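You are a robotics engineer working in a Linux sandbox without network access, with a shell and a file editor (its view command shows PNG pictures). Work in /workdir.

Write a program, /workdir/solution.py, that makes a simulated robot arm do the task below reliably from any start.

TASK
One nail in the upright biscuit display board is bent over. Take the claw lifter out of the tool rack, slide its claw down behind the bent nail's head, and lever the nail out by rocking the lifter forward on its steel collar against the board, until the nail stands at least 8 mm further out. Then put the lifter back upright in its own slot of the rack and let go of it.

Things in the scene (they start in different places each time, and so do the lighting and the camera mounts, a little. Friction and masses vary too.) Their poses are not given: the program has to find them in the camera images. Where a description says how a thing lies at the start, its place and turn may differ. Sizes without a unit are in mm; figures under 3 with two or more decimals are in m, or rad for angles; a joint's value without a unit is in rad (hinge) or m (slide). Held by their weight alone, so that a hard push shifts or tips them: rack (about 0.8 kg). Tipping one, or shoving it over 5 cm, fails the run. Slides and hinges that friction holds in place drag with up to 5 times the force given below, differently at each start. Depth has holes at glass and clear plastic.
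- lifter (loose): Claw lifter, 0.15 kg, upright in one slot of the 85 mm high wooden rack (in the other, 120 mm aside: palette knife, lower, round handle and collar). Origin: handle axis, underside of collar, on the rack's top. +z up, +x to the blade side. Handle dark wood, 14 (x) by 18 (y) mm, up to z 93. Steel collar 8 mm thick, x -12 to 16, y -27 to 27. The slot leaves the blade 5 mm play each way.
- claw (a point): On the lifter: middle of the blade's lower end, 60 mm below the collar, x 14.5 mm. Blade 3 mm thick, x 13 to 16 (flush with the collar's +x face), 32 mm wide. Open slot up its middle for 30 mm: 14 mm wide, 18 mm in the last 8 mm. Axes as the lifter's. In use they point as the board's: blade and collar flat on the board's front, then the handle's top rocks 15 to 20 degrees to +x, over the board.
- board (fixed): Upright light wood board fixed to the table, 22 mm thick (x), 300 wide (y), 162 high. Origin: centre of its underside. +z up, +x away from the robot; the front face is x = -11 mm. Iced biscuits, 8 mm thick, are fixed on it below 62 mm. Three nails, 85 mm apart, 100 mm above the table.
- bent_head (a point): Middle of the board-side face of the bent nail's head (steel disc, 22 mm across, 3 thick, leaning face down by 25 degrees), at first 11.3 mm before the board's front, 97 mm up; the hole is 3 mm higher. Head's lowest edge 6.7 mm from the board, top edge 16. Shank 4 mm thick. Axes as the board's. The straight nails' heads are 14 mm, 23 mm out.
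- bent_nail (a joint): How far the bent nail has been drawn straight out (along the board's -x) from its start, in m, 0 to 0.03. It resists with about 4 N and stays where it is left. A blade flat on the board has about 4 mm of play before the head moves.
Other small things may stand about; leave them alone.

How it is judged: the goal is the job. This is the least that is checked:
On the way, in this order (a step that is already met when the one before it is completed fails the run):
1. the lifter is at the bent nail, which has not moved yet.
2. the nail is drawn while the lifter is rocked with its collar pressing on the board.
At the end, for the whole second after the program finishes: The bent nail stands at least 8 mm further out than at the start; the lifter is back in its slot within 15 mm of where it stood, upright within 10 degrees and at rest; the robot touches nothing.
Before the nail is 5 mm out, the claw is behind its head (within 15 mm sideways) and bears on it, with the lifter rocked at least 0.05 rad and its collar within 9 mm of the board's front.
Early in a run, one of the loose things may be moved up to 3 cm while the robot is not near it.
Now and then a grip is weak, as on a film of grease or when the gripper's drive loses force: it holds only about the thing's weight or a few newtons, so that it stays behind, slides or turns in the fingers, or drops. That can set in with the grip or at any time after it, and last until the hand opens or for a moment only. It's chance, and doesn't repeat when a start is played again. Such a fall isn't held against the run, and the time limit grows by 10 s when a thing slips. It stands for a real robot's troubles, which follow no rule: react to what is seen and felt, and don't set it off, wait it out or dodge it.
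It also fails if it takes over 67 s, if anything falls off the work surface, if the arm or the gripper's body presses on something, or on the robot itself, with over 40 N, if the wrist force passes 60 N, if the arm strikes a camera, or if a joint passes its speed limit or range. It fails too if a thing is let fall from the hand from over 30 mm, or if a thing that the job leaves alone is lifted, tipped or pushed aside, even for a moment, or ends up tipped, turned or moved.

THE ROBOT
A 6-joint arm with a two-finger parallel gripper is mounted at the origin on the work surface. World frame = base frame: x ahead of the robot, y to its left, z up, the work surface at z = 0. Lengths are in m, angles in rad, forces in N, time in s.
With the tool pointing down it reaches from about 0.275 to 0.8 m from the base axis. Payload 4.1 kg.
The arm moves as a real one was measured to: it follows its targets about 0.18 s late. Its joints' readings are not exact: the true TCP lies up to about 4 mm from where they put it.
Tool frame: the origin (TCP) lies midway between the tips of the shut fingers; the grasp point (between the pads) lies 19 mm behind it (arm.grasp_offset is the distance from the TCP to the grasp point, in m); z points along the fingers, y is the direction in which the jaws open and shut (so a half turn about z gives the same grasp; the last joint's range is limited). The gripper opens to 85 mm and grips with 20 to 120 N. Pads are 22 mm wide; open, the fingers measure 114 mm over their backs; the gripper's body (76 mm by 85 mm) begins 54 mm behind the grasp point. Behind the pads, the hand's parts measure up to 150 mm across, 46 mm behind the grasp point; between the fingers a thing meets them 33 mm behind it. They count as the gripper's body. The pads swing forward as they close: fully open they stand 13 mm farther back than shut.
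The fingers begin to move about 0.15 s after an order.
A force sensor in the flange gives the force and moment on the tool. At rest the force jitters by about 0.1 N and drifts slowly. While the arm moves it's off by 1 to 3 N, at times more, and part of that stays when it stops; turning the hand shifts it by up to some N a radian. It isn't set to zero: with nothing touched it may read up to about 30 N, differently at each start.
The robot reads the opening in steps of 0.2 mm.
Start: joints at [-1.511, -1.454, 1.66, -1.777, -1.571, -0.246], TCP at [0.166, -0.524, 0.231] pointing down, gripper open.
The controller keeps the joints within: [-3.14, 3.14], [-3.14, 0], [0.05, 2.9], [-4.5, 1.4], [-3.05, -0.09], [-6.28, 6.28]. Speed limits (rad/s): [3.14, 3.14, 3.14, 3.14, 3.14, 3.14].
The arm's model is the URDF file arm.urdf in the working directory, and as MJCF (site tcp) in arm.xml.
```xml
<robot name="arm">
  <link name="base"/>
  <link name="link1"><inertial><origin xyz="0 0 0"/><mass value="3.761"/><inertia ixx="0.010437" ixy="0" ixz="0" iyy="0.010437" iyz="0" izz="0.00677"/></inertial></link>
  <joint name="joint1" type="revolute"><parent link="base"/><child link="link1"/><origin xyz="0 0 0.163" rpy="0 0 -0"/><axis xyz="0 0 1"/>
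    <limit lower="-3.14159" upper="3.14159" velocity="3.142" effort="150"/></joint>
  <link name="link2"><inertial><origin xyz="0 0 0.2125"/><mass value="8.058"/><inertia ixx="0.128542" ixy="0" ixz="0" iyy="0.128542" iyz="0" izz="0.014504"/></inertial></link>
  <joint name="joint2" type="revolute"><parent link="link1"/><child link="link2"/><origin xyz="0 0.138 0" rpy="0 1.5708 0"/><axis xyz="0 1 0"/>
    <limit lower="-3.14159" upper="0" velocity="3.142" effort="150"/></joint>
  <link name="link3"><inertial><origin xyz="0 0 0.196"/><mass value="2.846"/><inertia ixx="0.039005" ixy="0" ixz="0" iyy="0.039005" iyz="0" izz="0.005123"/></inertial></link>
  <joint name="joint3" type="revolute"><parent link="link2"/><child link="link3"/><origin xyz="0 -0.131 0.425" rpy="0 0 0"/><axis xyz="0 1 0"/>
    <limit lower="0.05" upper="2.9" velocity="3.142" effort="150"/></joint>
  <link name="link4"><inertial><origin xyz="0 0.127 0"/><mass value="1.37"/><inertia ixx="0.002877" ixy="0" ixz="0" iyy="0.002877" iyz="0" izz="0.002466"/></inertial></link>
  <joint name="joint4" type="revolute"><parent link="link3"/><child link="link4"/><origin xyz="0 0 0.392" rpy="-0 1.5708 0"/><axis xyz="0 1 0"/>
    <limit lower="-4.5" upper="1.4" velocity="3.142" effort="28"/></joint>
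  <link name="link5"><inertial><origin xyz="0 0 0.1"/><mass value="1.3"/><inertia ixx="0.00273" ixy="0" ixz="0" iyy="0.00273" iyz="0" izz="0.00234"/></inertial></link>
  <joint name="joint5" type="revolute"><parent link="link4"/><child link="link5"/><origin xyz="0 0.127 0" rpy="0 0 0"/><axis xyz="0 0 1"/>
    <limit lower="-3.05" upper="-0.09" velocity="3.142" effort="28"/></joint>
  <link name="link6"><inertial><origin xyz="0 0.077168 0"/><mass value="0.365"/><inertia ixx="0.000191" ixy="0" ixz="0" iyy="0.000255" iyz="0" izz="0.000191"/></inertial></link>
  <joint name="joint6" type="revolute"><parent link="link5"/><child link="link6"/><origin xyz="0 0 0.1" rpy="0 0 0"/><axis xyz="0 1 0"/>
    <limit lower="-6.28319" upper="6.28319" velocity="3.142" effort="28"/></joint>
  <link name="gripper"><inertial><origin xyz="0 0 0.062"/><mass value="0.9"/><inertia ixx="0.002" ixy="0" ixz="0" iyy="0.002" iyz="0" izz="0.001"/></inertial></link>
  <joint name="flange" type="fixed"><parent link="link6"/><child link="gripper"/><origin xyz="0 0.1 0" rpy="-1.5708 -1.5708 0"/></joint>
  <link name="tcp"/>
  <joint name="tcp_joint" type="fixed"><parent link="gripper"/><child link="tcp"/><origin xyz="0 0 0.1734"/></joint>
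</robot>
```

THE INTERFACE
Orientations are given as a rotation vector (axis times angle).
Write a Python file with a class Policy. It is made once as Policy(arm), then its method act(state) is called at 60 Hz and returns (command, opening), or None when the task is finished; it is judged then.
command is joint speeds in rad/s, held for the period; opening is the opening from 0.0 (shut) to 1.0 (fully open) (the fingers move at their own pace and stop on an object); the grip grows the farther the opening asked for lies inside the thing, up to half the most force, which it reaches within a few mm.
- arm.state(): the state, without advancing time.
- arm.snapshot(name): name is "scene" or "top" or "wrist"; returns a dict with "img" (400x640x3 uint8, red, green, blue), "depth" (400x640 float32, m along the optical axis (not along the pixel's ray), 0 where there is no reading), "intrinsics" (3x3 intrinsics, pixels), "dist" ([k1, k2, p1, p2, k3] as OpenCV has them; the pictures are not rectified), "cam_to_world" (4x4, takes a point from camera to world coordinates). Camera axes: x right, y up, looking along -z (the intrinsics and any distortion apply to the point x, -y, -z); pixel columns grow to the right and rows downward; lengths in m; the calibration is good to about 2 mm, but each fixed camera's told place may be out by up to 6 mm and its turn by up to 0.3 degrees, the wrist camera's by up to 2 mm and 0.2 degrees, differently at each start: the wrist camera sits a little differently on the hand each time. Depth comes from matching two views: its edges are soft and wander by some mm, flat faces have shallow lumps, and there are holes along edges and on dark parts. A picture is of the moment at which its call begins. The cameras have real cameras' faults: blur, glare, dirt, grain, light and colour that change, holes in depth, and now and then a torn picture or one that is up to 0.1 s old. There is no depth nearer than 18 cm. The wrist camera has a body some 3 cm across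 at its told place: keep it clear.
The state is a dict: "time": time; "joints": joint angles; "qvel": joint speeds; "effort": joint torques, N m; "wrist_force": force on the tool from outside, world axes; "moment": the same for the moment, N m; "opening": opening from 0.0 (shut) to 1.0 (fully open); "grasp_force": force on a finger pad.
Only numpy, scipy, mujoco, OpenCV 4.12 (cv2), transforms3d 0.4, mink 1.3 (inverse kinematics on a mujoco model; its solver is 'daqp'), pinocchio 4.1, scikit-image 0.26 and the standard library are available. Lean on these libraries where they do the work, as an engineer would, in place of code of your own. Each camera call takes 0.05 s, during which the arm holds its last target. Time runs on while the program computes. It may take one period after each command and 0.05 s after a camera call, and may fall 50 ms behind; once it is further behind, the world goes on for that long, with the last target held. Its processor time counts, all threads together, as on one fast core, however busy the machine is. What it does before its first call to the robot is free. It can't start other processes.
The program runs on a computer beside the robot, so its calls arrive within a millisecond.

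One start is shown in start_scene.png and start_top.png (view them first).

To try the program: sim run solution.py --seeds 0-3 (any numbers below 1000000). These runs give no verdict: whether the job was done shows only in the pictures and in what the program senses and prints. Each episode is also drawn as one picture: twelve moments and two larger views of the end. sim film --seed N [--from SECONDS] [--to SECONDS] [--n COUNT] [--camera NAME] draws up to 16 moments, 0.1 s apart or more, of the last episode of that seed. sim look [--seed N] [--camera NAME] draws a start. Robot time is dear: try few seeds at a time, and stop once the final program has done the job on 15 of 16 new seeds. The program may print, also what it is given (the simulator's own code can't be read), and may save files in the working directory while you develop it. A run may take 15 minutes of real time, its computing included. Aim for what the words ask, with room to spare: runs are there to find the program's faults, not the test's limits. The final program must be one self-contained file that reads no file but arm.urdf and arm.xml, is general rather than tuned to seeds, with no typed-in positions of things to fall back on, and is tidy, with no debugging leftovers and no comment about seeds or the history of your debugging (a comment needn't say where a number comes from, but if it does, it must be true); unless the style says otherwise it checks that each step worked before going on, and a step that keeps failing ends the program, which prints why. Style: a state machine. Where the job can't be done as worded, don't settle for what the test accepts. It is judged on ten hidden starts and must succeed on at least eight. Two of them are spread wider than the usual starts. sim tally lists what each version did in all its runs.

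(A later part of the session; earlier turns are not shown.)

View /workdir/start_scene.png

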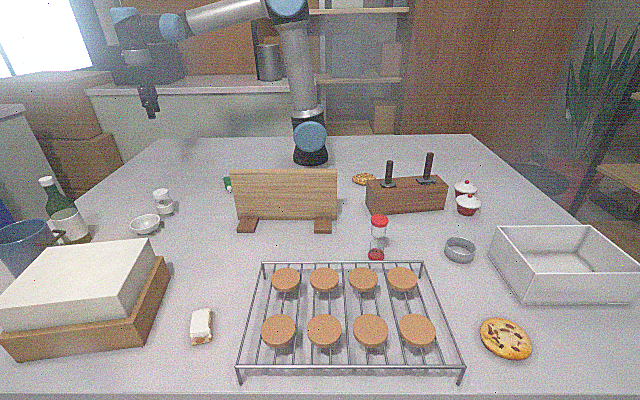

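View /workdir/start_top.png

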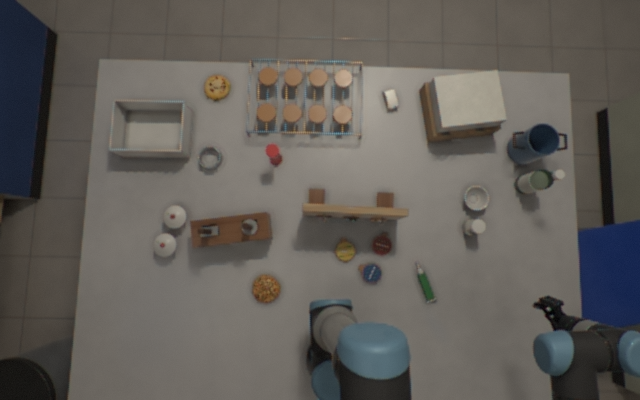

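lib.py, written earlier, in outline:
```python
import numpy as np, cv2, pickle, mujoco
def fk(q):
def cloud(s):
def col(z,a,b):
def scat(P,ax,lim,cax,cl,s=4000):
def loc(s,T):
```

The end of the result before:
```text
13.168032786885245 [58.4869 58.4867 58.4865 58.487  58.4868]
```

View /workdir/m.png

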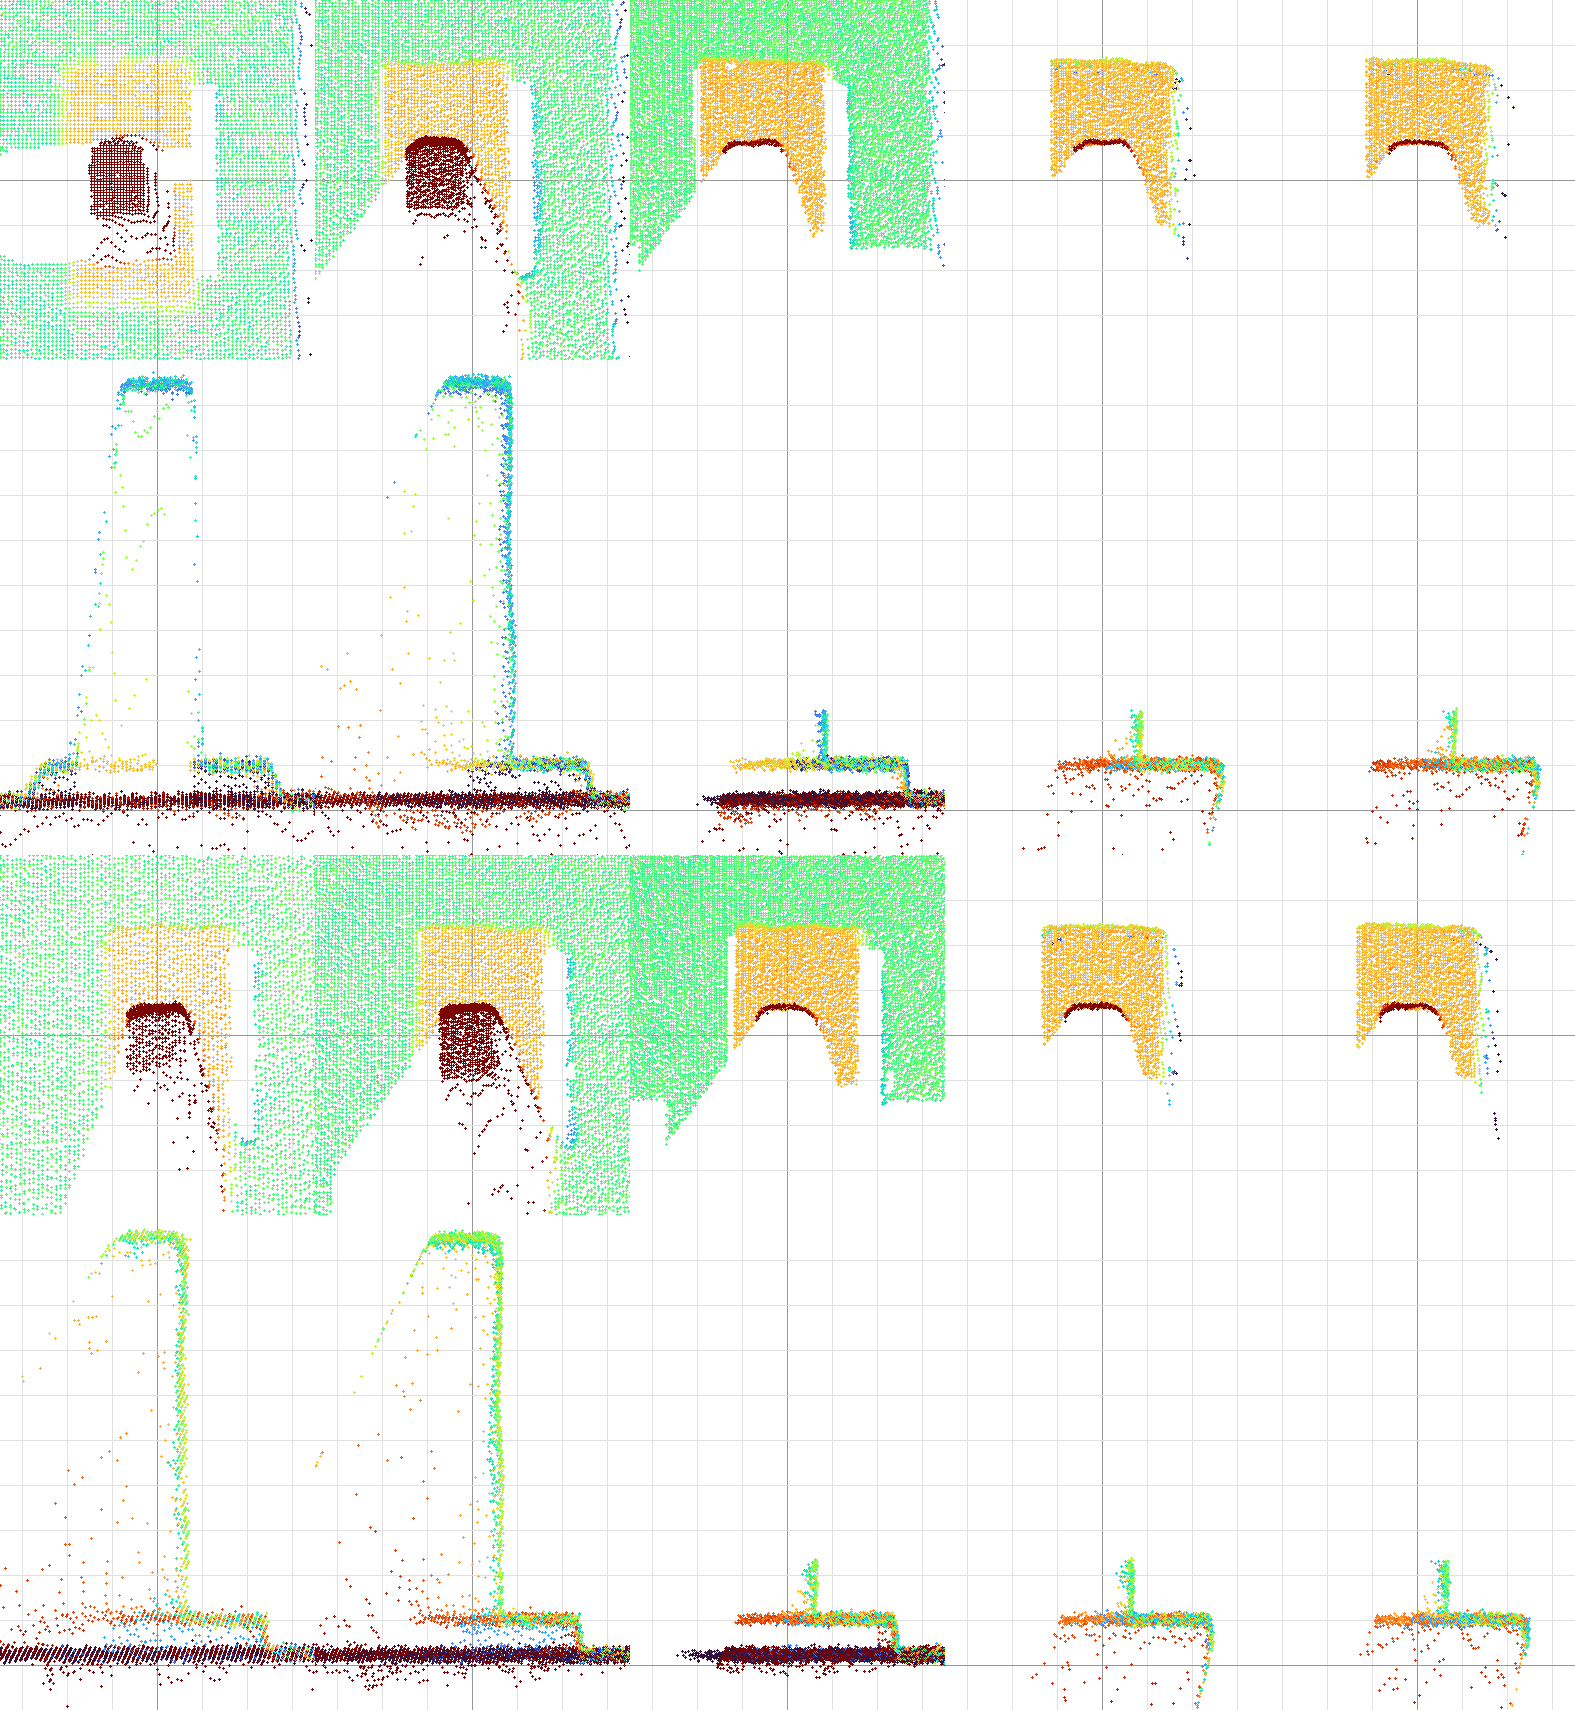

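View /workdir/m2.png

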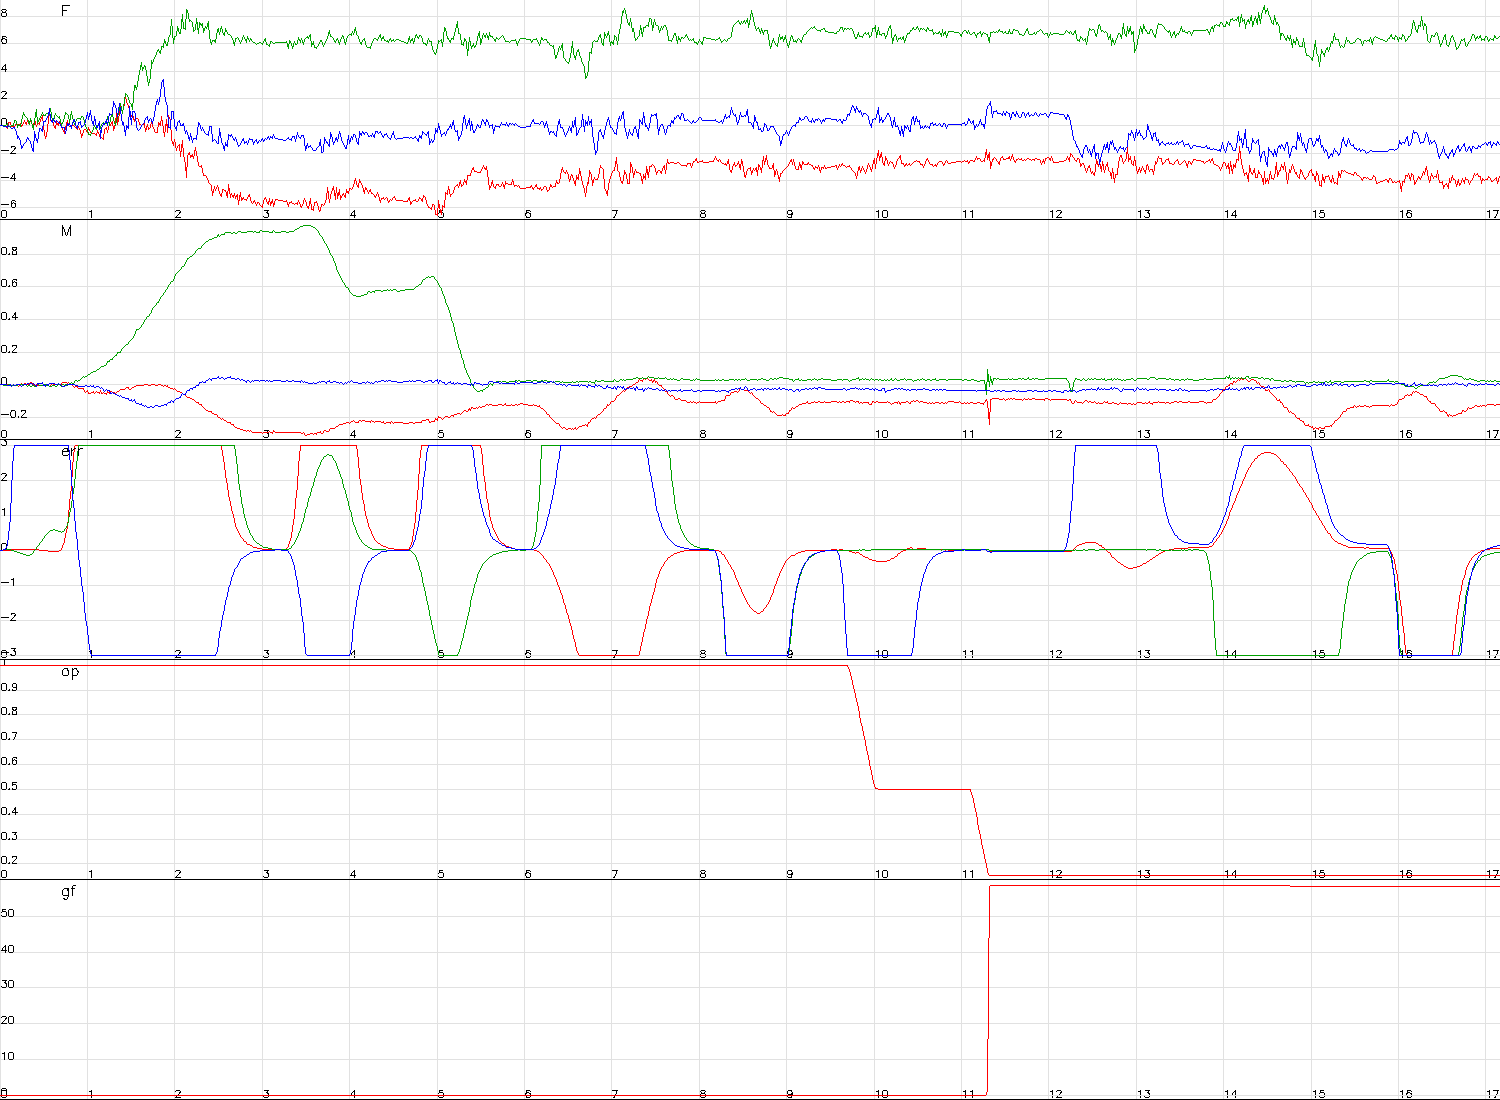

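```bash
cd /workdir; cat > solution.py <<'E'
"""Lever the bent nail out of the display board with the claw lifter, then rack the lifter.

Policy is a state machine. Each state is a generator that yields one joint target per
control period and returns the name of the next state. Poses are 4x4 matrices; units are
m, rad, N and s.
"""
from collections import Counter, deque

import cv2
import mink
import mujoco
import numpy as np
from scipy.optimize import least_squares
from scipy.spatial.transform import Rotation

DT = 1 / 60
JOINT_SPEED = 2.2
JAW_SPAN = 0.085

# The lifter as boxes (low corner, high corner) in its own frame: handle, collar, blade.
LIFTER_BOXES = np.array([[[-0.007, -0.009, 0.008], [0.007, 0.009, 0.093]],
                         [[-0.012, -0.027, 0.000], [0.016, 0.027, 0.008]],
                         [[0.013, -0.016, -0.060], [0.016, 0.016, 0.000]]])
HANDLE_TOP = 0.093
BLADE_LENGTH = 0.060
BLADE_X = 0.0145
PIVOT = np.array([0.016, 0.0, 0.008])  # the collar's edge that the lifter rocks on
GRIP_HEIGHT = 0.048                    # TCP above the collar's underside

RACK_HEIGHT = 0.085
RACK_OUTLINE = (0.226, 0.079)          # length and width as the top camera sees them
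SLOT_SIZE = (0.013, 0.042)
BOARD_HEIGHT = 0.162
BOARD_OUTLINE = (0.292, 0.024)
BOARD_FRONT = -0.011
NAIL_PITCH = 0.085

CLAW_ABOVE = 0.125                     # height of the claw when clear of the nails
CLAW_SEATED = 0.077                    # height of the claw with the shank in its slot
ROCK_ANGLE = np.radians(18.5)
COLLAR_FORCE = 7.0
DRAW_WANTED = 0.0095

MAX_VISITS = 5


def pose(position=(0, 0, 0), rotvec=(0, 0, 0)):
    T = np.eye(4)
    T[:3, :3] = cv2.Rodrigues(np.array(rotvec, float))[0]
    T[:3, 3] = position
    return T


def shift(x=0.0, y=0.0, z=0.0):
    return pose((x, y, z))


def turn_about(point, rotvec):
    return pose(point, rotvec) @ pose(-np.asarray(point))


def inv(T):
    return np.linalg.inv(T)


def apply(T, points):
    return points @ T[:3, :3].T + T[:3, 3]


def rotvec_between(A, B):
    return Rotation.from_matrix(B[:3, :3] @ A[:3, :3].T).as_rotvec()


def blend(A, B, u):
    T = pose(rotvec=u * rotvec_between(A, B)) @ A
    T[:3, 3] = (1 - u) * A[:3, 3] + u * B[:3, 3]
    return T


def ease(duration):
    """Minimum-jerk progress from 0 to 1, one value per period."""
    u = np.linspace(0, 1, int(duration / DT) + 1)[1:]
    return u ** 3 * (10 - 15 * u + 6 * u * u)


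def within(points, low, high):
    return points[np.all((points > low) & (points < high), axis=1)]


def midrange(values):
    return np.mean(np.percentile(values, [3, 97]))


# Hand pointing down with the jaws along x and the wrist camera on the +y side.
HAND_DOWN = np.array([[0., 1, 0, 0], [1, 0, 0, 0], [0, 0, -1, 0], [0, 0, 0, 1]])
WORK_GRIP = shift(z=GRIP_HEIGHT) @ HAND_DOWN
HALF_TURN = pose(rotvec=(0, 0, np.pi))


class Kinematics:
    LIMITS = np.array([[-3.14, 3.14], [-3.14, 0], [0.05, 2.9], [-4.5, 1.4], [-3.05, -0.09],
                       [-6.28, 6.28]])

    def __init__(self):
        self.config = mink.Configuration(mujoco.MjModel.from_xml_path("arm.xml"))
        self.task = mink.FrameTask("tcp", "site", position_cost=1.0, orientation_cost=0.3)

    def forward(self, q):
        self.config.update(q)
        return self.config.get_transform_frame_to_world("tcp", "site").as_matrix()

    def inverse(self, T, seed, steps=4):
        self.config.update(seed)
        self.task.set_target(mink.SE3.from_matrix(T))
        for _ in range(steps):
            dq = mink.solve_ik(self.config, [self.task], 1.0, "daqp", damping=1e-7)
            size = np.abs(dq).max()
            self.config.integrate_inplace(dq, min(1.0, 0.4 / (size + 1e-12)))
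            if size < 1e-3:
                break
        return self.config.q.copy()

    def solve(self, T, near):
        """Elbow-up joints for T with the last joint close to `near`, or None."""
        q = np.array([np.arctan2(T[1, 3], T[0, 3]) - 0.25, -1.45, 1.66, -1.78, -1.57, 0.0])
        q[5] = -rotvec_between(self.forward(q), T)[2]
        q = self.inverse(T, q, steps=25)
        turns = q[5] + 2 * np.pi * np.arange(-1, 2)
        turns = turns[np.abs(turns) < 5.5]
        q[5] = turns[np.argmin(np.abs(turns - near[5]))]
        inside = np.all((q > self.LIMITS[:, 0] + 0.1) & (q < self.LIMITS[:, 1] - 0.1))
        return q if inside and np.abs(self.forward(q) - T).max() < 1e-3 else None


class View:
    """One camera snapshot as points in the world."""
    rays = {}

    def __init__(self, name, snap):
        self.intrinsics = np.array(snap["intrinsics"], float)
        self.dist = np.array(snap["dist"], float)
        self.camera = np.array(snap["cam_to_world"], float)
        self.depth = snap["depth"]
        if name not in self.rays:
            rows, cols = self.depth.shape
            pixels = np.dstack(np.meshgrid(np.arange(cols), np.arange(rows))).astype(np.float32)
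            xy = cv2.undistortPoints(pixels.reshape(-1, 1, 2), self.intrinsics, self.dist)
            self.rays[name] = np.dstack([xy.reshape(rows, cols, 2), np.ones((rows, cols))]) * [1, -1, -1]
        self.grid = apply(self.camera, self.rays[name] * self.depth[..., None])
        self.valid = self.depth > 0

    def points(self, frame, sharp=False):
        """Points in `frame`; `sharp` leaves out those smeared across depth edges."""
        keep = self.valid
        if sharp:
            kernel = np.ones((3, 3), np.uint8)
            nearest = cv2.erode(np.where(keep, self.depth, np.float32(9)), kernel)
            keep = keep & (cv2.dilate(self.depth, kernel) - nearest < 0.007)
        return apply(inv(frame), self.grid[keep])

    def beyond(self, points):
        """How far past each world point the camera sees; NaN without a reading."""
        local = apply(inv(self.camera), points) * [1, -1, -1]
        x, y = (local[:, :2] / local[:, 2:]).T
        k1, k2, p1, p2, k3 = self.dist
        r2 = x * x + y * y
        radial = 1 + r2 * (k1 + r2 * (k2 + r2 * k3))
        bent = np.c_[x * radial + 2 * p1 * x * y + p2 * (r2 + 2 * x * x),
                     y * radial + 2 * p2 * x * y + p1 * (r2 + 2 * y * y), np.ones(len(x))]
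        u, v = np.rint(bent @ self.intrinsics[:2].T).astype(int).T
        rows, cols = self.depth.shape
        seen = self.depth[v.clip(0, rows - 1), u.clip(0, cols - 1)]
        known = (u >= 0) & (u < cols) & (v >= 0) & (v < rows) & (seen > 0)
        return np.where(known, seen - local[:, 2], np.nan)


def robust_fit(columns, values, bands):
    """Linear fit that keeps the values within ever narrower bands of it."""
    error = values - np.median(values)
    for band in bands:
        near = np.abs(error) <= max(band, np.percentile(np.abs(error), 20))
        coefficients = np.linalg.lstsq(columns[near], values[near], rcond=None)[0]
        error = values - columns @ coefficients
    return coefficients


def heights_over_table(view):
    table = within(view.grid[::4, ::4][view.valid[::4, ::4]], (0.1, -0.6, -0.03), (0.9, 0.6, 0.03))
    plane = robust_fit(np.c_[table[:, :2], np.ones(len(table))], table[:, 2], (0.008, 0.005, 0.004))
    return np.where(view.valid, view.grid[..., 2] - view.grid[..., :2] @ plane[:2] - plane[2], -1)


def find_slab(view, heights, top, outline):
    """Frame on the table (y along it, x away from the robot) of a level rectangle, or None."""
    level = (np.abs(heights - top) < 0.016).astype(np.uint8)
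    kernel = np.ones((3, 3), np.uint8)
    solid = cv2.morphologyEx(cv2.morphologyEx(level, cv2.MORPH_CLOSE, kernel), cv2.MORPH_OPEN, kernel)
    count, labels, stats, _ = cv2.connectedComponentsWithStats(solid)
    best, best_error = None, 0.06
    for label in range(1, count):
        if stats[label, cv2.CC_STAT_AREA] < 150:
            continue
        xy = view.grid[(labels == label) & (level > 0)][:, :2].astype(np.float32)
        centre, size, angle = cv2.minAreaRect(xy)
        filled = cv2.contourArea(cv2.convexHull(xy)) / (size[0] * size[1] + 1e-9)
        error = abs(max(size) - outline[0]) + abs(min(size) - outline[1]) + 0.1 * (1 - filled)
        if error < best_error:
            yaw = np.radians(angle + 90 * (size[0] > size[1]))
            yaw += np.pi * (np.dot((np.cos(yaw), np.sin(yaw)), centre) < 0)
            best, best_error = pose((*centre, 0), (0, 0, yaw)), error
    return best


def measure_front(view, front):
    """Refine a frame that lies on the board's front at table height; None if not seen."""
    points = within(view.points(front), (-0.025, -0.13, 0.11), (0.04, 0.13, 0.18))
    face = points[(points[:, 2] > 0.116) & (points[:, 2] < 0.150)]
    if len(face) < 300:
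        return None
    x, slope = robust_fit(np.c_[np.ones(len(face)), face[:, 1]], face[:, 0], (0.006, 0.002, 0.001))
    fix = pose((x, 0, 0), (0, 0, -np.arctan(slope)))
    top = within(apply(inv(fix), points), (0.004, -0.1, 0.15), (0.018, 0.1, 0.18))
    if len(top) < 100:
        return None
    return front @ fix @ shift(z=np.median(top[:, 2]) - BOARD_HEIGHT)


def measure_head(points, y):
    """(y, reach from the board, width) of the nail's head near y, or None."""
    nail = within(points, (-0.055, y - 0.03, 0.097), (-0.008, y + 0.03, 0.112))
    if len(nail) < 15:
        return None
    nail = nail[np.abs(nail[:, 1] - np.median(nail[:, 1])) < 0.015]
    reach = np.percentile(-nail[:, 0], 96)
    head = nail[-nail[:, 0] > reach - 0.006]
    return midrange(head[:, 1]), reach, np.ptp(np.percentile(head[:, 1], [3, 97]))


def lifter_distance(points):
    """Signed distance to the lifter's surface of points in its frame."""
    q = np.maximum(LIFTER_BOXES[:, :1] - points, points - LIFTER_BOXES[:, 1:])
    return (np.linalg.norm(np.maximum(q, 0), axis=2) + np.minimum(q.max(axis=2), 0)).min(axis=0)


def thin(points, count):
    return points[np.linspace(0, len(points) - 1, min(count, len(points))).astype(int)]


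def fit_lifter(points, guess, free):
    """Fit the lifter to points, varying the `free` ones of x, y, z, roll, pitch, yaw.

    Returns its pose and the share of the points that lie on it."""
    local = apply(inv(guess), thin(points, 400))

    def step(values):
        delta = np.zeros(6)
        delta[free] = values
        return pose(delta[:3] * 0.001, delta[3:] * 0.025)

    def residual(values):
        T = step(values)
        return np.r_[1000 * lifter_distance((local - T[:3, 3]) @ T[:3, :3]), 0.03 * values]

    fit = least_squares(residual, np.zeros(len(free)), loss="cauchy", f_scale=1.0, max_nfev=25,
                        ftol=1e-3)
    return guess @ step(fit.x), np.mean(np.abs(fit.fun[:len(local)]) < 1.5)


def measure_rack(view, rack):
    """Refine the rack's frame (on its top face) from above; None if not seen."""
    points = within(view.points(rack, sharp=True), (-0.08, -0.16, -0.012), (0.08, 0.16, 0.012))
    if len(points) < 2000:
        return None
    height = np.median(points[:, 2])
    top = thin(points[np.abs(points[:, 2] - height) < 0.002], 6000)
    cell = 0.003
    index = ((top[:, :2] + (0.08, 0.16)) / cell).astype(int)
    image = np.zeros(index.max(axis=0) + 1, np.uint8)
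    image[tuple(index.T)] = 1
    labels = cv2.connectedComponents(image)[1][tuple(index.T)]
    top = top[labels == np.bincount(labels).argmax()]
    centre, _, angle = cv2.minAreaRect(top[:, :2].astype(np.float32))
    return rack @ pose((*centre, height), (0, 0, np.radians((angle + 45) % 90 - 45)))


def find_racked_lifter(view, rack):
    """Rough pose of the tool whose handle is as tall as the lifter's, or None."""
    tops = within(view.points(rack, sharp=True), (-0.04, -0.1, HANDLE_TOP - 0.007),
                  (0.04, 0.1, HANDLE_TOP + 0.007))
    if len(tops) < 20:
        return None
    return rack @ shift(*np.median(tops[:, :2], axis=0))


def measure_racked_lifter(view, guess):
    """Pose of the lifter standing near `guess`, either way round; None if it is not there."""
    points = within(view.points(guess, sharp=True), (-0.03, -0.045, 0.0055), (0.03, 0.045, 0.1))
    handle = points[points[:, 2] > 0.02]
    collar = points[points[:, 2] < 0.011]
    if len(handle) < 60 or len(collar) < 60:
        return None
    centred = shift(midrange(handle[:, 0]), np.percentile(handle[:, 1], 90) - 0.009)
    lifter, share = fit_lifter(np.r_[thin(handle, 200), thin(collar, 200)], centred, [0, 1, 2])
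    lean = midrange(collar[:, 0]) - midrange(handle[:, 0])
    print("racked", share, lean)
    if lean < 0:
        lifter, share = fit_lifter(points, centred @ HALF_TURN, [0, 1, 2])
    return guess @ lifter if share > 0.7 else None


def measure_slot(view, seat):
    """The lifter's pose with its blade in the middle of the slot near `seat`, or None."""
    near = within(view.points(seat, sharp=True), (-0.03, -0.05, -0.008), (0.04, 0.05, 0.008))
    if len(near) < 500:
        return None
    seat = seat @ shift(z=np.median(near[:, 2]))
    x, y = np.meshgrid(np.arange(-50, 51) * 0.001, np.arange(-65, 66) * 0.001, indexing="ij")
    beyond = view.beyond(apply(seat, np.c_[x.ravel() + BLADE_X, y.ravel(), np.zeros(x.size)]))
    wood = (np.abs(beyond) < 0.003).reshape(x.shape).astype(np.float32)
    hole = np.zeros((round(SLOT_SIZE[0] * 1000), round(SLOT_SIZE[1] * 1000) + 1), np.float32)
    template = np.pad(hole, 5, constant_values=1)
    match = cv2.matchTemplate(wood, template, cv2.TM_CCOEFF_NORMED)
    print("slot", match.max())
    if match.max() < 0.6:
        return None
    offset = np.argwhere(match > match.max() - 0.03).mean(axis=0) - (np.array(match.shape) - 1) / 2
    return seat @ shift(*(offset * 0.001))


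def measure_held_lifter(view, hand, expected):
    """The lifter's pose in the hand, which it may have slid or turned in; None if not seen."""
    points = within(view.points(hand @ expected, sharp=True), (-0.018, -0.08, -0.055), (0.022, 0.08, 0.09))
    if len(points) < 100:
        return None
    fitted, share = fit_lifter(points, np.eye(4), [0, 1, 2, 3])
    if share < 0.85:
        pads = inv(expected)[:3, 3]
        guesses = [turn_about(pads, (roll, 0, 0)) @ shift(y=y, z=z)
                   for roll in np.arange(-0.6, 0.61, 0.1) for y in (-0.006, 0, 0.006)
                   for z in np.arange(-0.055, 0.021, 0.005)]
        few = thin(points, 60)
        guesses.sort(key=lambda T: np.abs(lifter_distance(apply(inv(T), few))).clip(0, 0.006).sum())
        fitted, share = max((fit_lifter(points, T, [0, 1, 2, 3]) for T in guesses[:4]), key=lambda f: f[1])
    print("held", share, fitted[:3, 3] * 1000, np.degrees(rotvec_between(np.eye(4), fitted)))
    if share < 0.7:
        return None
    if abs(rotvec_between(np.eye(4), fitted)[0]) < np.radians(3.5):
        # A smaller roll than this cannot be told from the lumps in the depth picture.
        fitted = fit_lifter(points, pose(fitted[:3, 3]), [0, 1, 2])[0]
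    return expected @ fitted


class GiveUp(Exception):
    pass


class Dropped(Exception):
    pass


class Policy:
    def __init__(self, arm):
        self.arm = arm
        self.kinematics = Kinematics()
        self.machine = self.run()
        self.state = None
        self.target = None          # joint target that the commands have added up to
        self.opening = 1.0
        self.forces = deque(maxlen=5)
        self.front = None           # on the board's front at table height, below the bent nail
        self.rack = None            # middle of the rack's top
        self.home = None            # the lifter's pose in its slot
        self.lifter = None          # the lifter's pose when last seen out of the hand
        self.held = None            # the lifter's pose in the hand; None while not held
        self.gripped = None         # the same, as the fingers closed on it
        self.first_reach = None     # how far the bent nail's head stood from the board
        self.drawn = 0.0

    def act(self, state):
        self.state = state
        self.forces.append(state["wrist_force"])
        if self.target is None:
            self.target = np.array(state["joints"])
        wanted = next(self.machine, None)
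        if wanted is None:
            return None
        speed = (wanted - self.target) / DT
        speed *= min(1.0, JOINT_SPEED / (np.abs(speed).max() + 1e-9))
        self.target = self.target + speed * DT
        return speed, self.opening

    def run(self):
        name, visits = "survey", Counter()
        try:
            while name != "done":
                visits[name] += 1
                if visits[name] > MAX_VISITS:
                    raise GiveUp(f"step '{name}' keeps failing")
                print(f"{self.state['time']:5.1f} s  {name}")
                try:
                    name = yield from getattr(self, name)()
                except Dropped:
                    self.held = None
                    raise GiveUp("dropped")
            print(f"done: the nail stands {1000 * self.drawn:.1f} mm further out, the lifter is in its slot")
        except GiveUp as reason:
            print(f"giving up: {reason}")

    # Motion and sensing

    def hand(self):
        return self.kinematics.forward(self.target)

    def hand_for(self, lifter):
        return lifter @ inv(self.held)

    def force(self):
        return np.mean(self.forces, axis=0)

    def tick(self, joints):
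        yield joints
        if self.held is not None and self.state["opening"] * JAW_SPAN < 0.005:
            raise Dropped

    def track(self, T):
        yield from self.tick(self.kinematics.inverse(T, self.target))

    def wait(self, seconds):
        for _ in range(round(seconds / DT)):
            yield from self.tick(self.target)

    def settle(self):
        for _ in range(round(0.8 / DT)):
            if np.abs(self.state["joints"] - self.target).max() < 0.002:
                break
            yield from self.tick(self.target)
        yield from self.wait(0.12)

    def swing(self, T):
        """Move to T in joint space."""
        start, goal = self.target, self.kinematics.solve(T, self.target)
        if goal is None:
            raise GiveUp("a pose is out of the arm's reach")
        for u in ease(0.6 + (np.abs(goal - start) * [1, 1, 1, 0.7, 0.7, 0.7]).max()):
            yield from self.tick(start + u * (goal - start))

    def move(self, T, speed=0.25, limit=25.0):
        """Move straight to T. Stops and returns False if the force changes by over `limit`."""
        start, rest = self.hand(), self.force()
        span = max(np.linalg.norm(T[:3, 3] - start[:3, 3]) / speed,
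                   np.linalg.norm(rotvec_between(start, T)) / 1.2)
        for u in ease(0.35 + span):
            yield from self.track(blend(start, T, u))
            if np.linalg.norm(self.force() - rest) > limit:
                yield from self.halt()
                return False
        return True

    def halt(self):
        """Take the target, which runs ahead, back to where the arm is."""
        here = np.array(self.state["joints"])
        for _ in range(3):
            yield from self.tick(here)

    def feel(self, direction, distance, speed, threshold):
        """Creep along `direction` until something pushes back; returns whether it did."""
        start, rest = self.hand(), self.force()
        for travel in np.arange(0, distance, speed * DT):
            yield from self.track(pose(direction * travel) @ start)
            if (rest - self.force()) @ direction > threshold:
                yield from self.halt()
                return True
        return False

    def look(self, camera="wrist"):
        yield from self.settle()
        return View(camera, self.arm.snapshot(camera))

    def set_jaws(self, width):
        self.opening = width / JAW_SPAN
        yield from self.wait(0.25)
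        for _ in range(15):
            before = self.state["opening"]
            yield from self.wait(0.07)
            if abs(self.state["opening"] - before) < 0.004:
                break

    def claw_at(self, height, gap, y=0.0):
        """The upright lifter's pose with its blade `gap` before the board."""
        return self.front @ shift(-PIVOT[0] - gap, y, height + BLADE_LENGTH)

    def check_grip(self, view):
        """Measure the lifter in the hand; returns whether it still sits as it was gripped."""
        held = measure_held_lifter(view, self.hand(), self.held)
        if held is None:
            return False
        self.held = held
        slip = inv(self.gripped) @ held
        return np.linalg.norm(slip[:3, 3]) < 0.005 and slip[2, 2] > np.cos(np.radians(5))

    # States

    def survey(self):
        view = yield from self.look("top")
        heights = heights_over_table(view)
        board = find_slab(view, heights, BOARD_HEIGHT, BOARD_OUTLINE)
        rack = find_slab(view, heights, RACK_HEIGHT, RACK_OUTLINE)
        if board is None or rack is None:
            return "survey"
        self.front = board @ shift(x=BOARD_FRONT)
        self.rack = rack @ shift(z=RACK_HEIGHT)
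        yield from self.move(shift(z=0.05) @ self.hand())
        return "find_nail"

    def find_nail(self):
        yield from self.swing(self.front @ shift(-0.065, -0.025, 0.245) @ HAND_DOWN)
        view = yield from self.look()
        front = measure_front(view, self.front)
        if front is None:
            return "find_nail"
        self.front = front
        points = view.points(front)
        heads = [measure_head(points, k * NAIL_PITCH) for k in (-1, 0, 1)]
        print(heads)
        # The bent nail's head is wider than the others and closer to the board.
        bent = [head for head in heads if head and head[1] < 0.022 and head[2] > 0.014]
        if len(bent) != 1:
            return "find_nail"
        y, self.first_reach, _ = bent[0]
        self.front = front @ shift(y=y)
        return "find_lifter"

    def find_lifter(self):
        yield from self.swing(self.rack @ shift(0, -0.025, 0.2) @ HAND_DOWN)
        view = yield from self.look()
        rack = measure_rack(view, self.rack)
        if rack is None:
            return "find_lifter"
        self.rack = rack
        self.lifter = find_racked_lifter(view, rack)
        return "find_lifter" if self.lifter is None else "aim"

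    def aim(self):
        self.opening = 0.05 / JAW_SPAN
        yield from self.move(self.lifter @ shift(z=0.125) @ HAND_DOWN)
        view = yield from self.look()
        lifter = measure_racked_lifter(view, self.lifter)
        if lifter is None:
            return "find_lifter"
        change = inv(self.lifter) @ lifter
        self.lifter = lifter
        if np.linalg.norm(change[:3, 3]) > 0.008:
            return "find_lifter"
        if change[0, 0] < 0:
            return "aim"
        if self.home is None:
            self.home = lifter
        return "grasp"

    def grasp(self):
        above = self.hand()
        if (yield from self.move(self.lifter @ WORK_GRIP, speed=0.15, limit=8)):
            yield from self.settle()
            yield from self.set_jaws(0)
            if 0.011 < self.state["opening"] * JAW_SPAN < 0.016:
                self.held = self.gripped = inv(WORK_GRIP)
                return "lift"
        yield from self.set_jaws(0.05)
        yield from self.move(above)
        return "find_lifter"

    def lift(self):
        yield from self.move(self.hand_for(self.lifter @ shift(z=0.085)), speed=0.15, limit=10)
        view = yield from self.look()
        if not self.check_grip(view):
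            return "insert"
        self.gripped = self.held
        yield from self.move(self.hand_for(self.slot_viewpoint()))
        return "sight_nail"

    def slot_viewpoint(self):
        return self.home @ shift(-0.06, -0.02, 0.11)

    def sight_nail(self):
        yield from self.swing(self.hand_for(self.claw_at(CLAW_ABOVE + 0.005, 0.05, y=-0.045)))
        view = yield from self.look()
        firm = self.check_grip(view)
        front = measure_front(view, self.front)
        head = None if front is None else measure_head(view.points(front), 0)
        print(head, (inv(self.front) @ front)[:3, 3])
        if head is None:
            return "sight_nail"
        self.front = front @ shift(y=head[0])
        self.drawn = head[1] - self.first_reach
        return "touch_board" if firm and self.drawn < DRAW_WANTED else "sight_slot"

    def touch_board(self):
        yield from self.move(self.hand_for(self.claw_at(CLAW_ABOVE, 0.005)))
        yield from self.settle()
        if not (yield from self.feel(self.front[:3, 0], 0.013, 0.008, 3.0)):
            return "back_away"
        error = (inv(self.claw_at(CLAW_ABOVE, 0)) @ self.hand() @ self.held)[0, 3]
        print("touch", error)
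        self.front = self.front @ shift(x=error)
        yield from self.move(self.hand_for(self.claw_at(CLAW_ABOVE, 0.0015)))
        return "seat_claw"

    def seat_claw(self):
        seated = yield from self.move(self.hand_for(self.claw_at(CLAW_SEATED, 0.0015)), speed=0.035, limit=6)
        yield from self.settle()
        return "lever" if seated else "back_away"

    def lever(self):
        """Rock about the collar's edge, giving way along the board's normal to keep it pressed on."""
        normal, rest, gap = self.front[:3, 0], self.force(), 0.0
        angles = np.r_[np.zeros(50), ROCK_ANGLE * ease(2.6), np.full(15, ROCK_ANGLE),
                       ROCK_ANGLE * (1 - ease(1.3))]
        for angle in angles:
            pressing = (rest - self.force()) @ normal
            gap = np.clip(gap + 0.0004 * (pressing - COLLAR_FORCE) * DT, -0.008, 0.004)
            yield from self.track(self.hand_for(self.claw_at(CLAW_SEATED, gap) @ turn_about(PIVOT, (0, angle, 0))))
        yield from self.move(self.hand_for(self.claw_at(CLAW_SEATED, 0.002)))
        return "back_away"

    def back_away(self):
        yield from self.move(shift(z=CLAW_ABOVE + BLADE_LENGTH - (inv(self.front) @ self.hand() @ self.held)[2, 3])
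                             @ self.hand(), speed=0.1, limit=12)
        return "sight_nail"

    def sight_slot(self):
        yield from self.swing(self.hand_for(self.slot_viewpoint()))
        view = yield from self.look()
        self.check_grip(view)
        seat = measure_slot(view, self.home)
        if seat is None:
            return "sight_slot"
        print("seat", (inv(self.home) @ seat)[:3, 3])
        self.home = seat
        yield from self.move(self.hand_for(seat @ shift(z=0.075)))
        return "insert"

    def insert(self):
        entered = yield from self.move(self.hand_for(self.home @ shift(z=0.05)), speed=0.04, limit=5)
        entered = entered and (yield from self.move(self.hand_for(self.home @ shift(z=0.004)), speed=0.08, limit=6))
        if entered:
            yield from self.settle()
            if (yield from self.feel(-self.home[:3, 2], 0.012, 0.01, 3.0)):
                return "release"
        yield from self.move(self.hand_for(self.home @ shift(z=0.085)), speed=0.1)
        return "sight_slot"

    def release(self):
        self.held = None
        yield from self.set_jaws(0.05)
        yield from self.move(self.home @ shift(z=0.125) @ HAND_DOWN, speed=0.15)
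        view = yield from self.look()
        self.lifter = measure_racked_lifter(view, self.home)
        if self.lifter is None:
            return "find_lifter"
        print("end", (inv(self.home) @ self.lifter)[:3, 3])
        return "done" if self.drawn >= DRAW_WANTED else "grasp"
E
cat > t2.py <<'E'
from lib import *
import solution as S, time
for k in range(6):
    d=pickle.load(open(f'd/start{k}.pkl','rb')); S.View.rays.clear(); t=time.time(); v=S.View('top',d['top']); h=S.heights_over_table(v)
    print(S.find_slab(v,h,.162,S.BOARD_OUTLINE)[:2].ravel(),S.find_slab(v,h,.085,S.RACK_OUTLINE)[:2].ravel(),time.time()-t)
K=S.Kinematics()
for f in (598,554):
    log,p,B,R=pickle.load(open(f'd/ex_{f}.pkl','rb')); V={k:S.View('w',p[k]) for k in p}
    for k in ('A2','H3'):
        F=S.measure_front(V[k],B@S.shift(-.011)); print(F[:3].ravel(),np.array([S.measure_head(V[k].points(F),y) for y in (-.085,0,.085)])*1000)
    r=S.measure_rack(V['R'],R@S.shift(z=.085)); print(r[:3].ravel()); l=S.find_racked_lifter(V['R'],r); l2=S.measure_racked_lifter(V['R2'],l); print(l[:3,3],l2[:3,3])
    S.measure_racked_lifter(V['R2'],l@S.HALF_TURN)
    for k in ('H','H2','H3'):
        t=time.time(); S.measure_held_lifter(V[k],fk(p[k]['st']['joints']),S.inv(S.WORK_GRIP)); print(time.time()-t)
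    t=time.time();S.measure_held_lifter(V[k],fk(p[k]['st']['joints']),S.inv(S.WORK_GRIP)@S.pose((0,0,.025),(.3,0,0)));print(time.time()-t)
    t=time.time(); q=K.solve(F@S.shift(-.065,0,.245)@S.HAND_DOWN,log[0][1]); print(q,time.time()-t)
E
python3 t2.py
```

```text
[ 0.9833 -0.1821  0.      0.5557  0.1821  0.9833  0.     -0.1611] [ 0.9981  0.0614  0.      0.502  -0.0614  0.9981  0.      0.1804] 0.05328536033630371
[ 0.9353 -0.3539  0.      0.5832  0.3539  0.9353  0.     -0.1034] [ 0.9945 -0.1051  0.      0.4594  0.1051  0.9945  0.      0.3406] 0.05400848388671875
[ 0.9985 -0.0548  0.      0.5452  0.0548  0.9985  0.     -0.0437] [ 0.9628  0.2701  0.      0.4447 -0.2701  0.9628  0.      0.2709] 0.03617715835571289
[ 0.9715  0.237   0.      0.599  -0.237   0.9715  0.     -0.1775] [ 0.9997 -0.0244  0.      0.4354  0.0244  0.9997  0.      0.2356] 0.0321507453918457
[ 0.9972 -0.0744  0.      0.6201  0.0744  0.9972  0.     -0.1137] [ 0.9782 -0.2077  0.      0.5154  0.2077  0.9782  0.      0.2692] 0.033522844314575195
[ 0.9854  0.1701  0.      0.5871 -0.1701  0.9854  0.     -0.1756] [ 0.9975  0.0703  0.      0.5619 -0.0703  0.9975  0.      0.1822] 0.03324556350708008
[ 0.9767  0.2146  0.      0.5838 -0.2146  0.9767  0.     -0.1748  0.      0.      1.      0.0021] [[-82.9731  23.8866   9.8446]
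 [  2.0479  18.2525  17.0706]
 [ 86.253   24.0303  10.239 ]]
[ 0.9774  0.2115  0.      0.5837 -0.2115  0.9774  0.     -0.1747  0.      0.      1.      0.0024] [[-80.8848  23.4733   6.0057]
 [  1.844   17.7095  17.2162]
 [ 85.6863  23.4222   8.7216]]
[ 0.9993 -0.0379  0.      0.4272  0.0379  0.9993  0.      0.2336  0.      0.      1.      0.0871]
racked 0.97 0.0028438551957427134
[0.4246 0.2938 0.0871] [0.4274 0.2929 0.0871]
racked 0.94 -0.0028438551957427165
held 0.9875 [ 0.9107 -0.6482  0.0289] [0.3706 0.     0.    ]
0.018674135208129883
held 0.9925 [ 0.3077 -0.6819  0.0914] [0.2497 0.     0.    ]
0.017000198364257812
held 0.9825 [-0.2149 -0.8329  0.2266] [-0.4597  0.      0.    ]
0.016913890838623047
held 0.9075 [ -1.7333   5.9491 -19.4578] [-18.3972   0.       0.    ]
0.0238034725189209
[-0.5487 -1.4736  1.6406 -1.7378 -1.5708 -1.9064] 0.0015337467193603516
[ 0.9849 -0.1731  0.      0.5474  0.1731  0.9849  0.     -0.1626  0.      0.      1.      0.001 ] [[-92.77    23.6699   9.7991]
 [ -7.6547  23.6724  10.0738]
 [ 77.2985  18.0385  17.9361]]
[ 0.9846 -0.1746  0.      0.5471  0.1746  0.9846  0.     -0.1627  0.      0.      1.      0.0023] [[-88.9062  23.7902   6.0008]
 [ -7.2661  23.2502   9.8612]
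 [ 76.7271  17.8913  18.1859]]
[ 0.9982  0.0595  0.      0.5015 -0.0595  0.9982  0.      0.173   0.      0.      1.      0.0876]
racked 0.985 0.0035589738667558893
[0.4972 0.1177 0.0876] [0.4989 0.1136 0.087 ]
racked 0.955 -0.0035589738667559053
held 0.98 [-0.8731 -2.8208  0.0929] [0.0364 0.     0.    ]
0.018149137496948242
held 0.995 [-1.4815 -2.8604  0.1976] [-0.2951  0.      0.    ]
0.019324302673339844
held 0.99 [-1.2376 -2.9163  0.004 ] [-0.0595  0.      0.    ]
0.016721010208129883
held 0.9175 [ -3.2131   9.2068 -20.7591] [-17.8609   0.       0.    ]
0.024259328842163086
[-0.6098 -1.5486  1.7209 -1.7432 -1.5708 -2.356 ] 0.0011682510375976562
```

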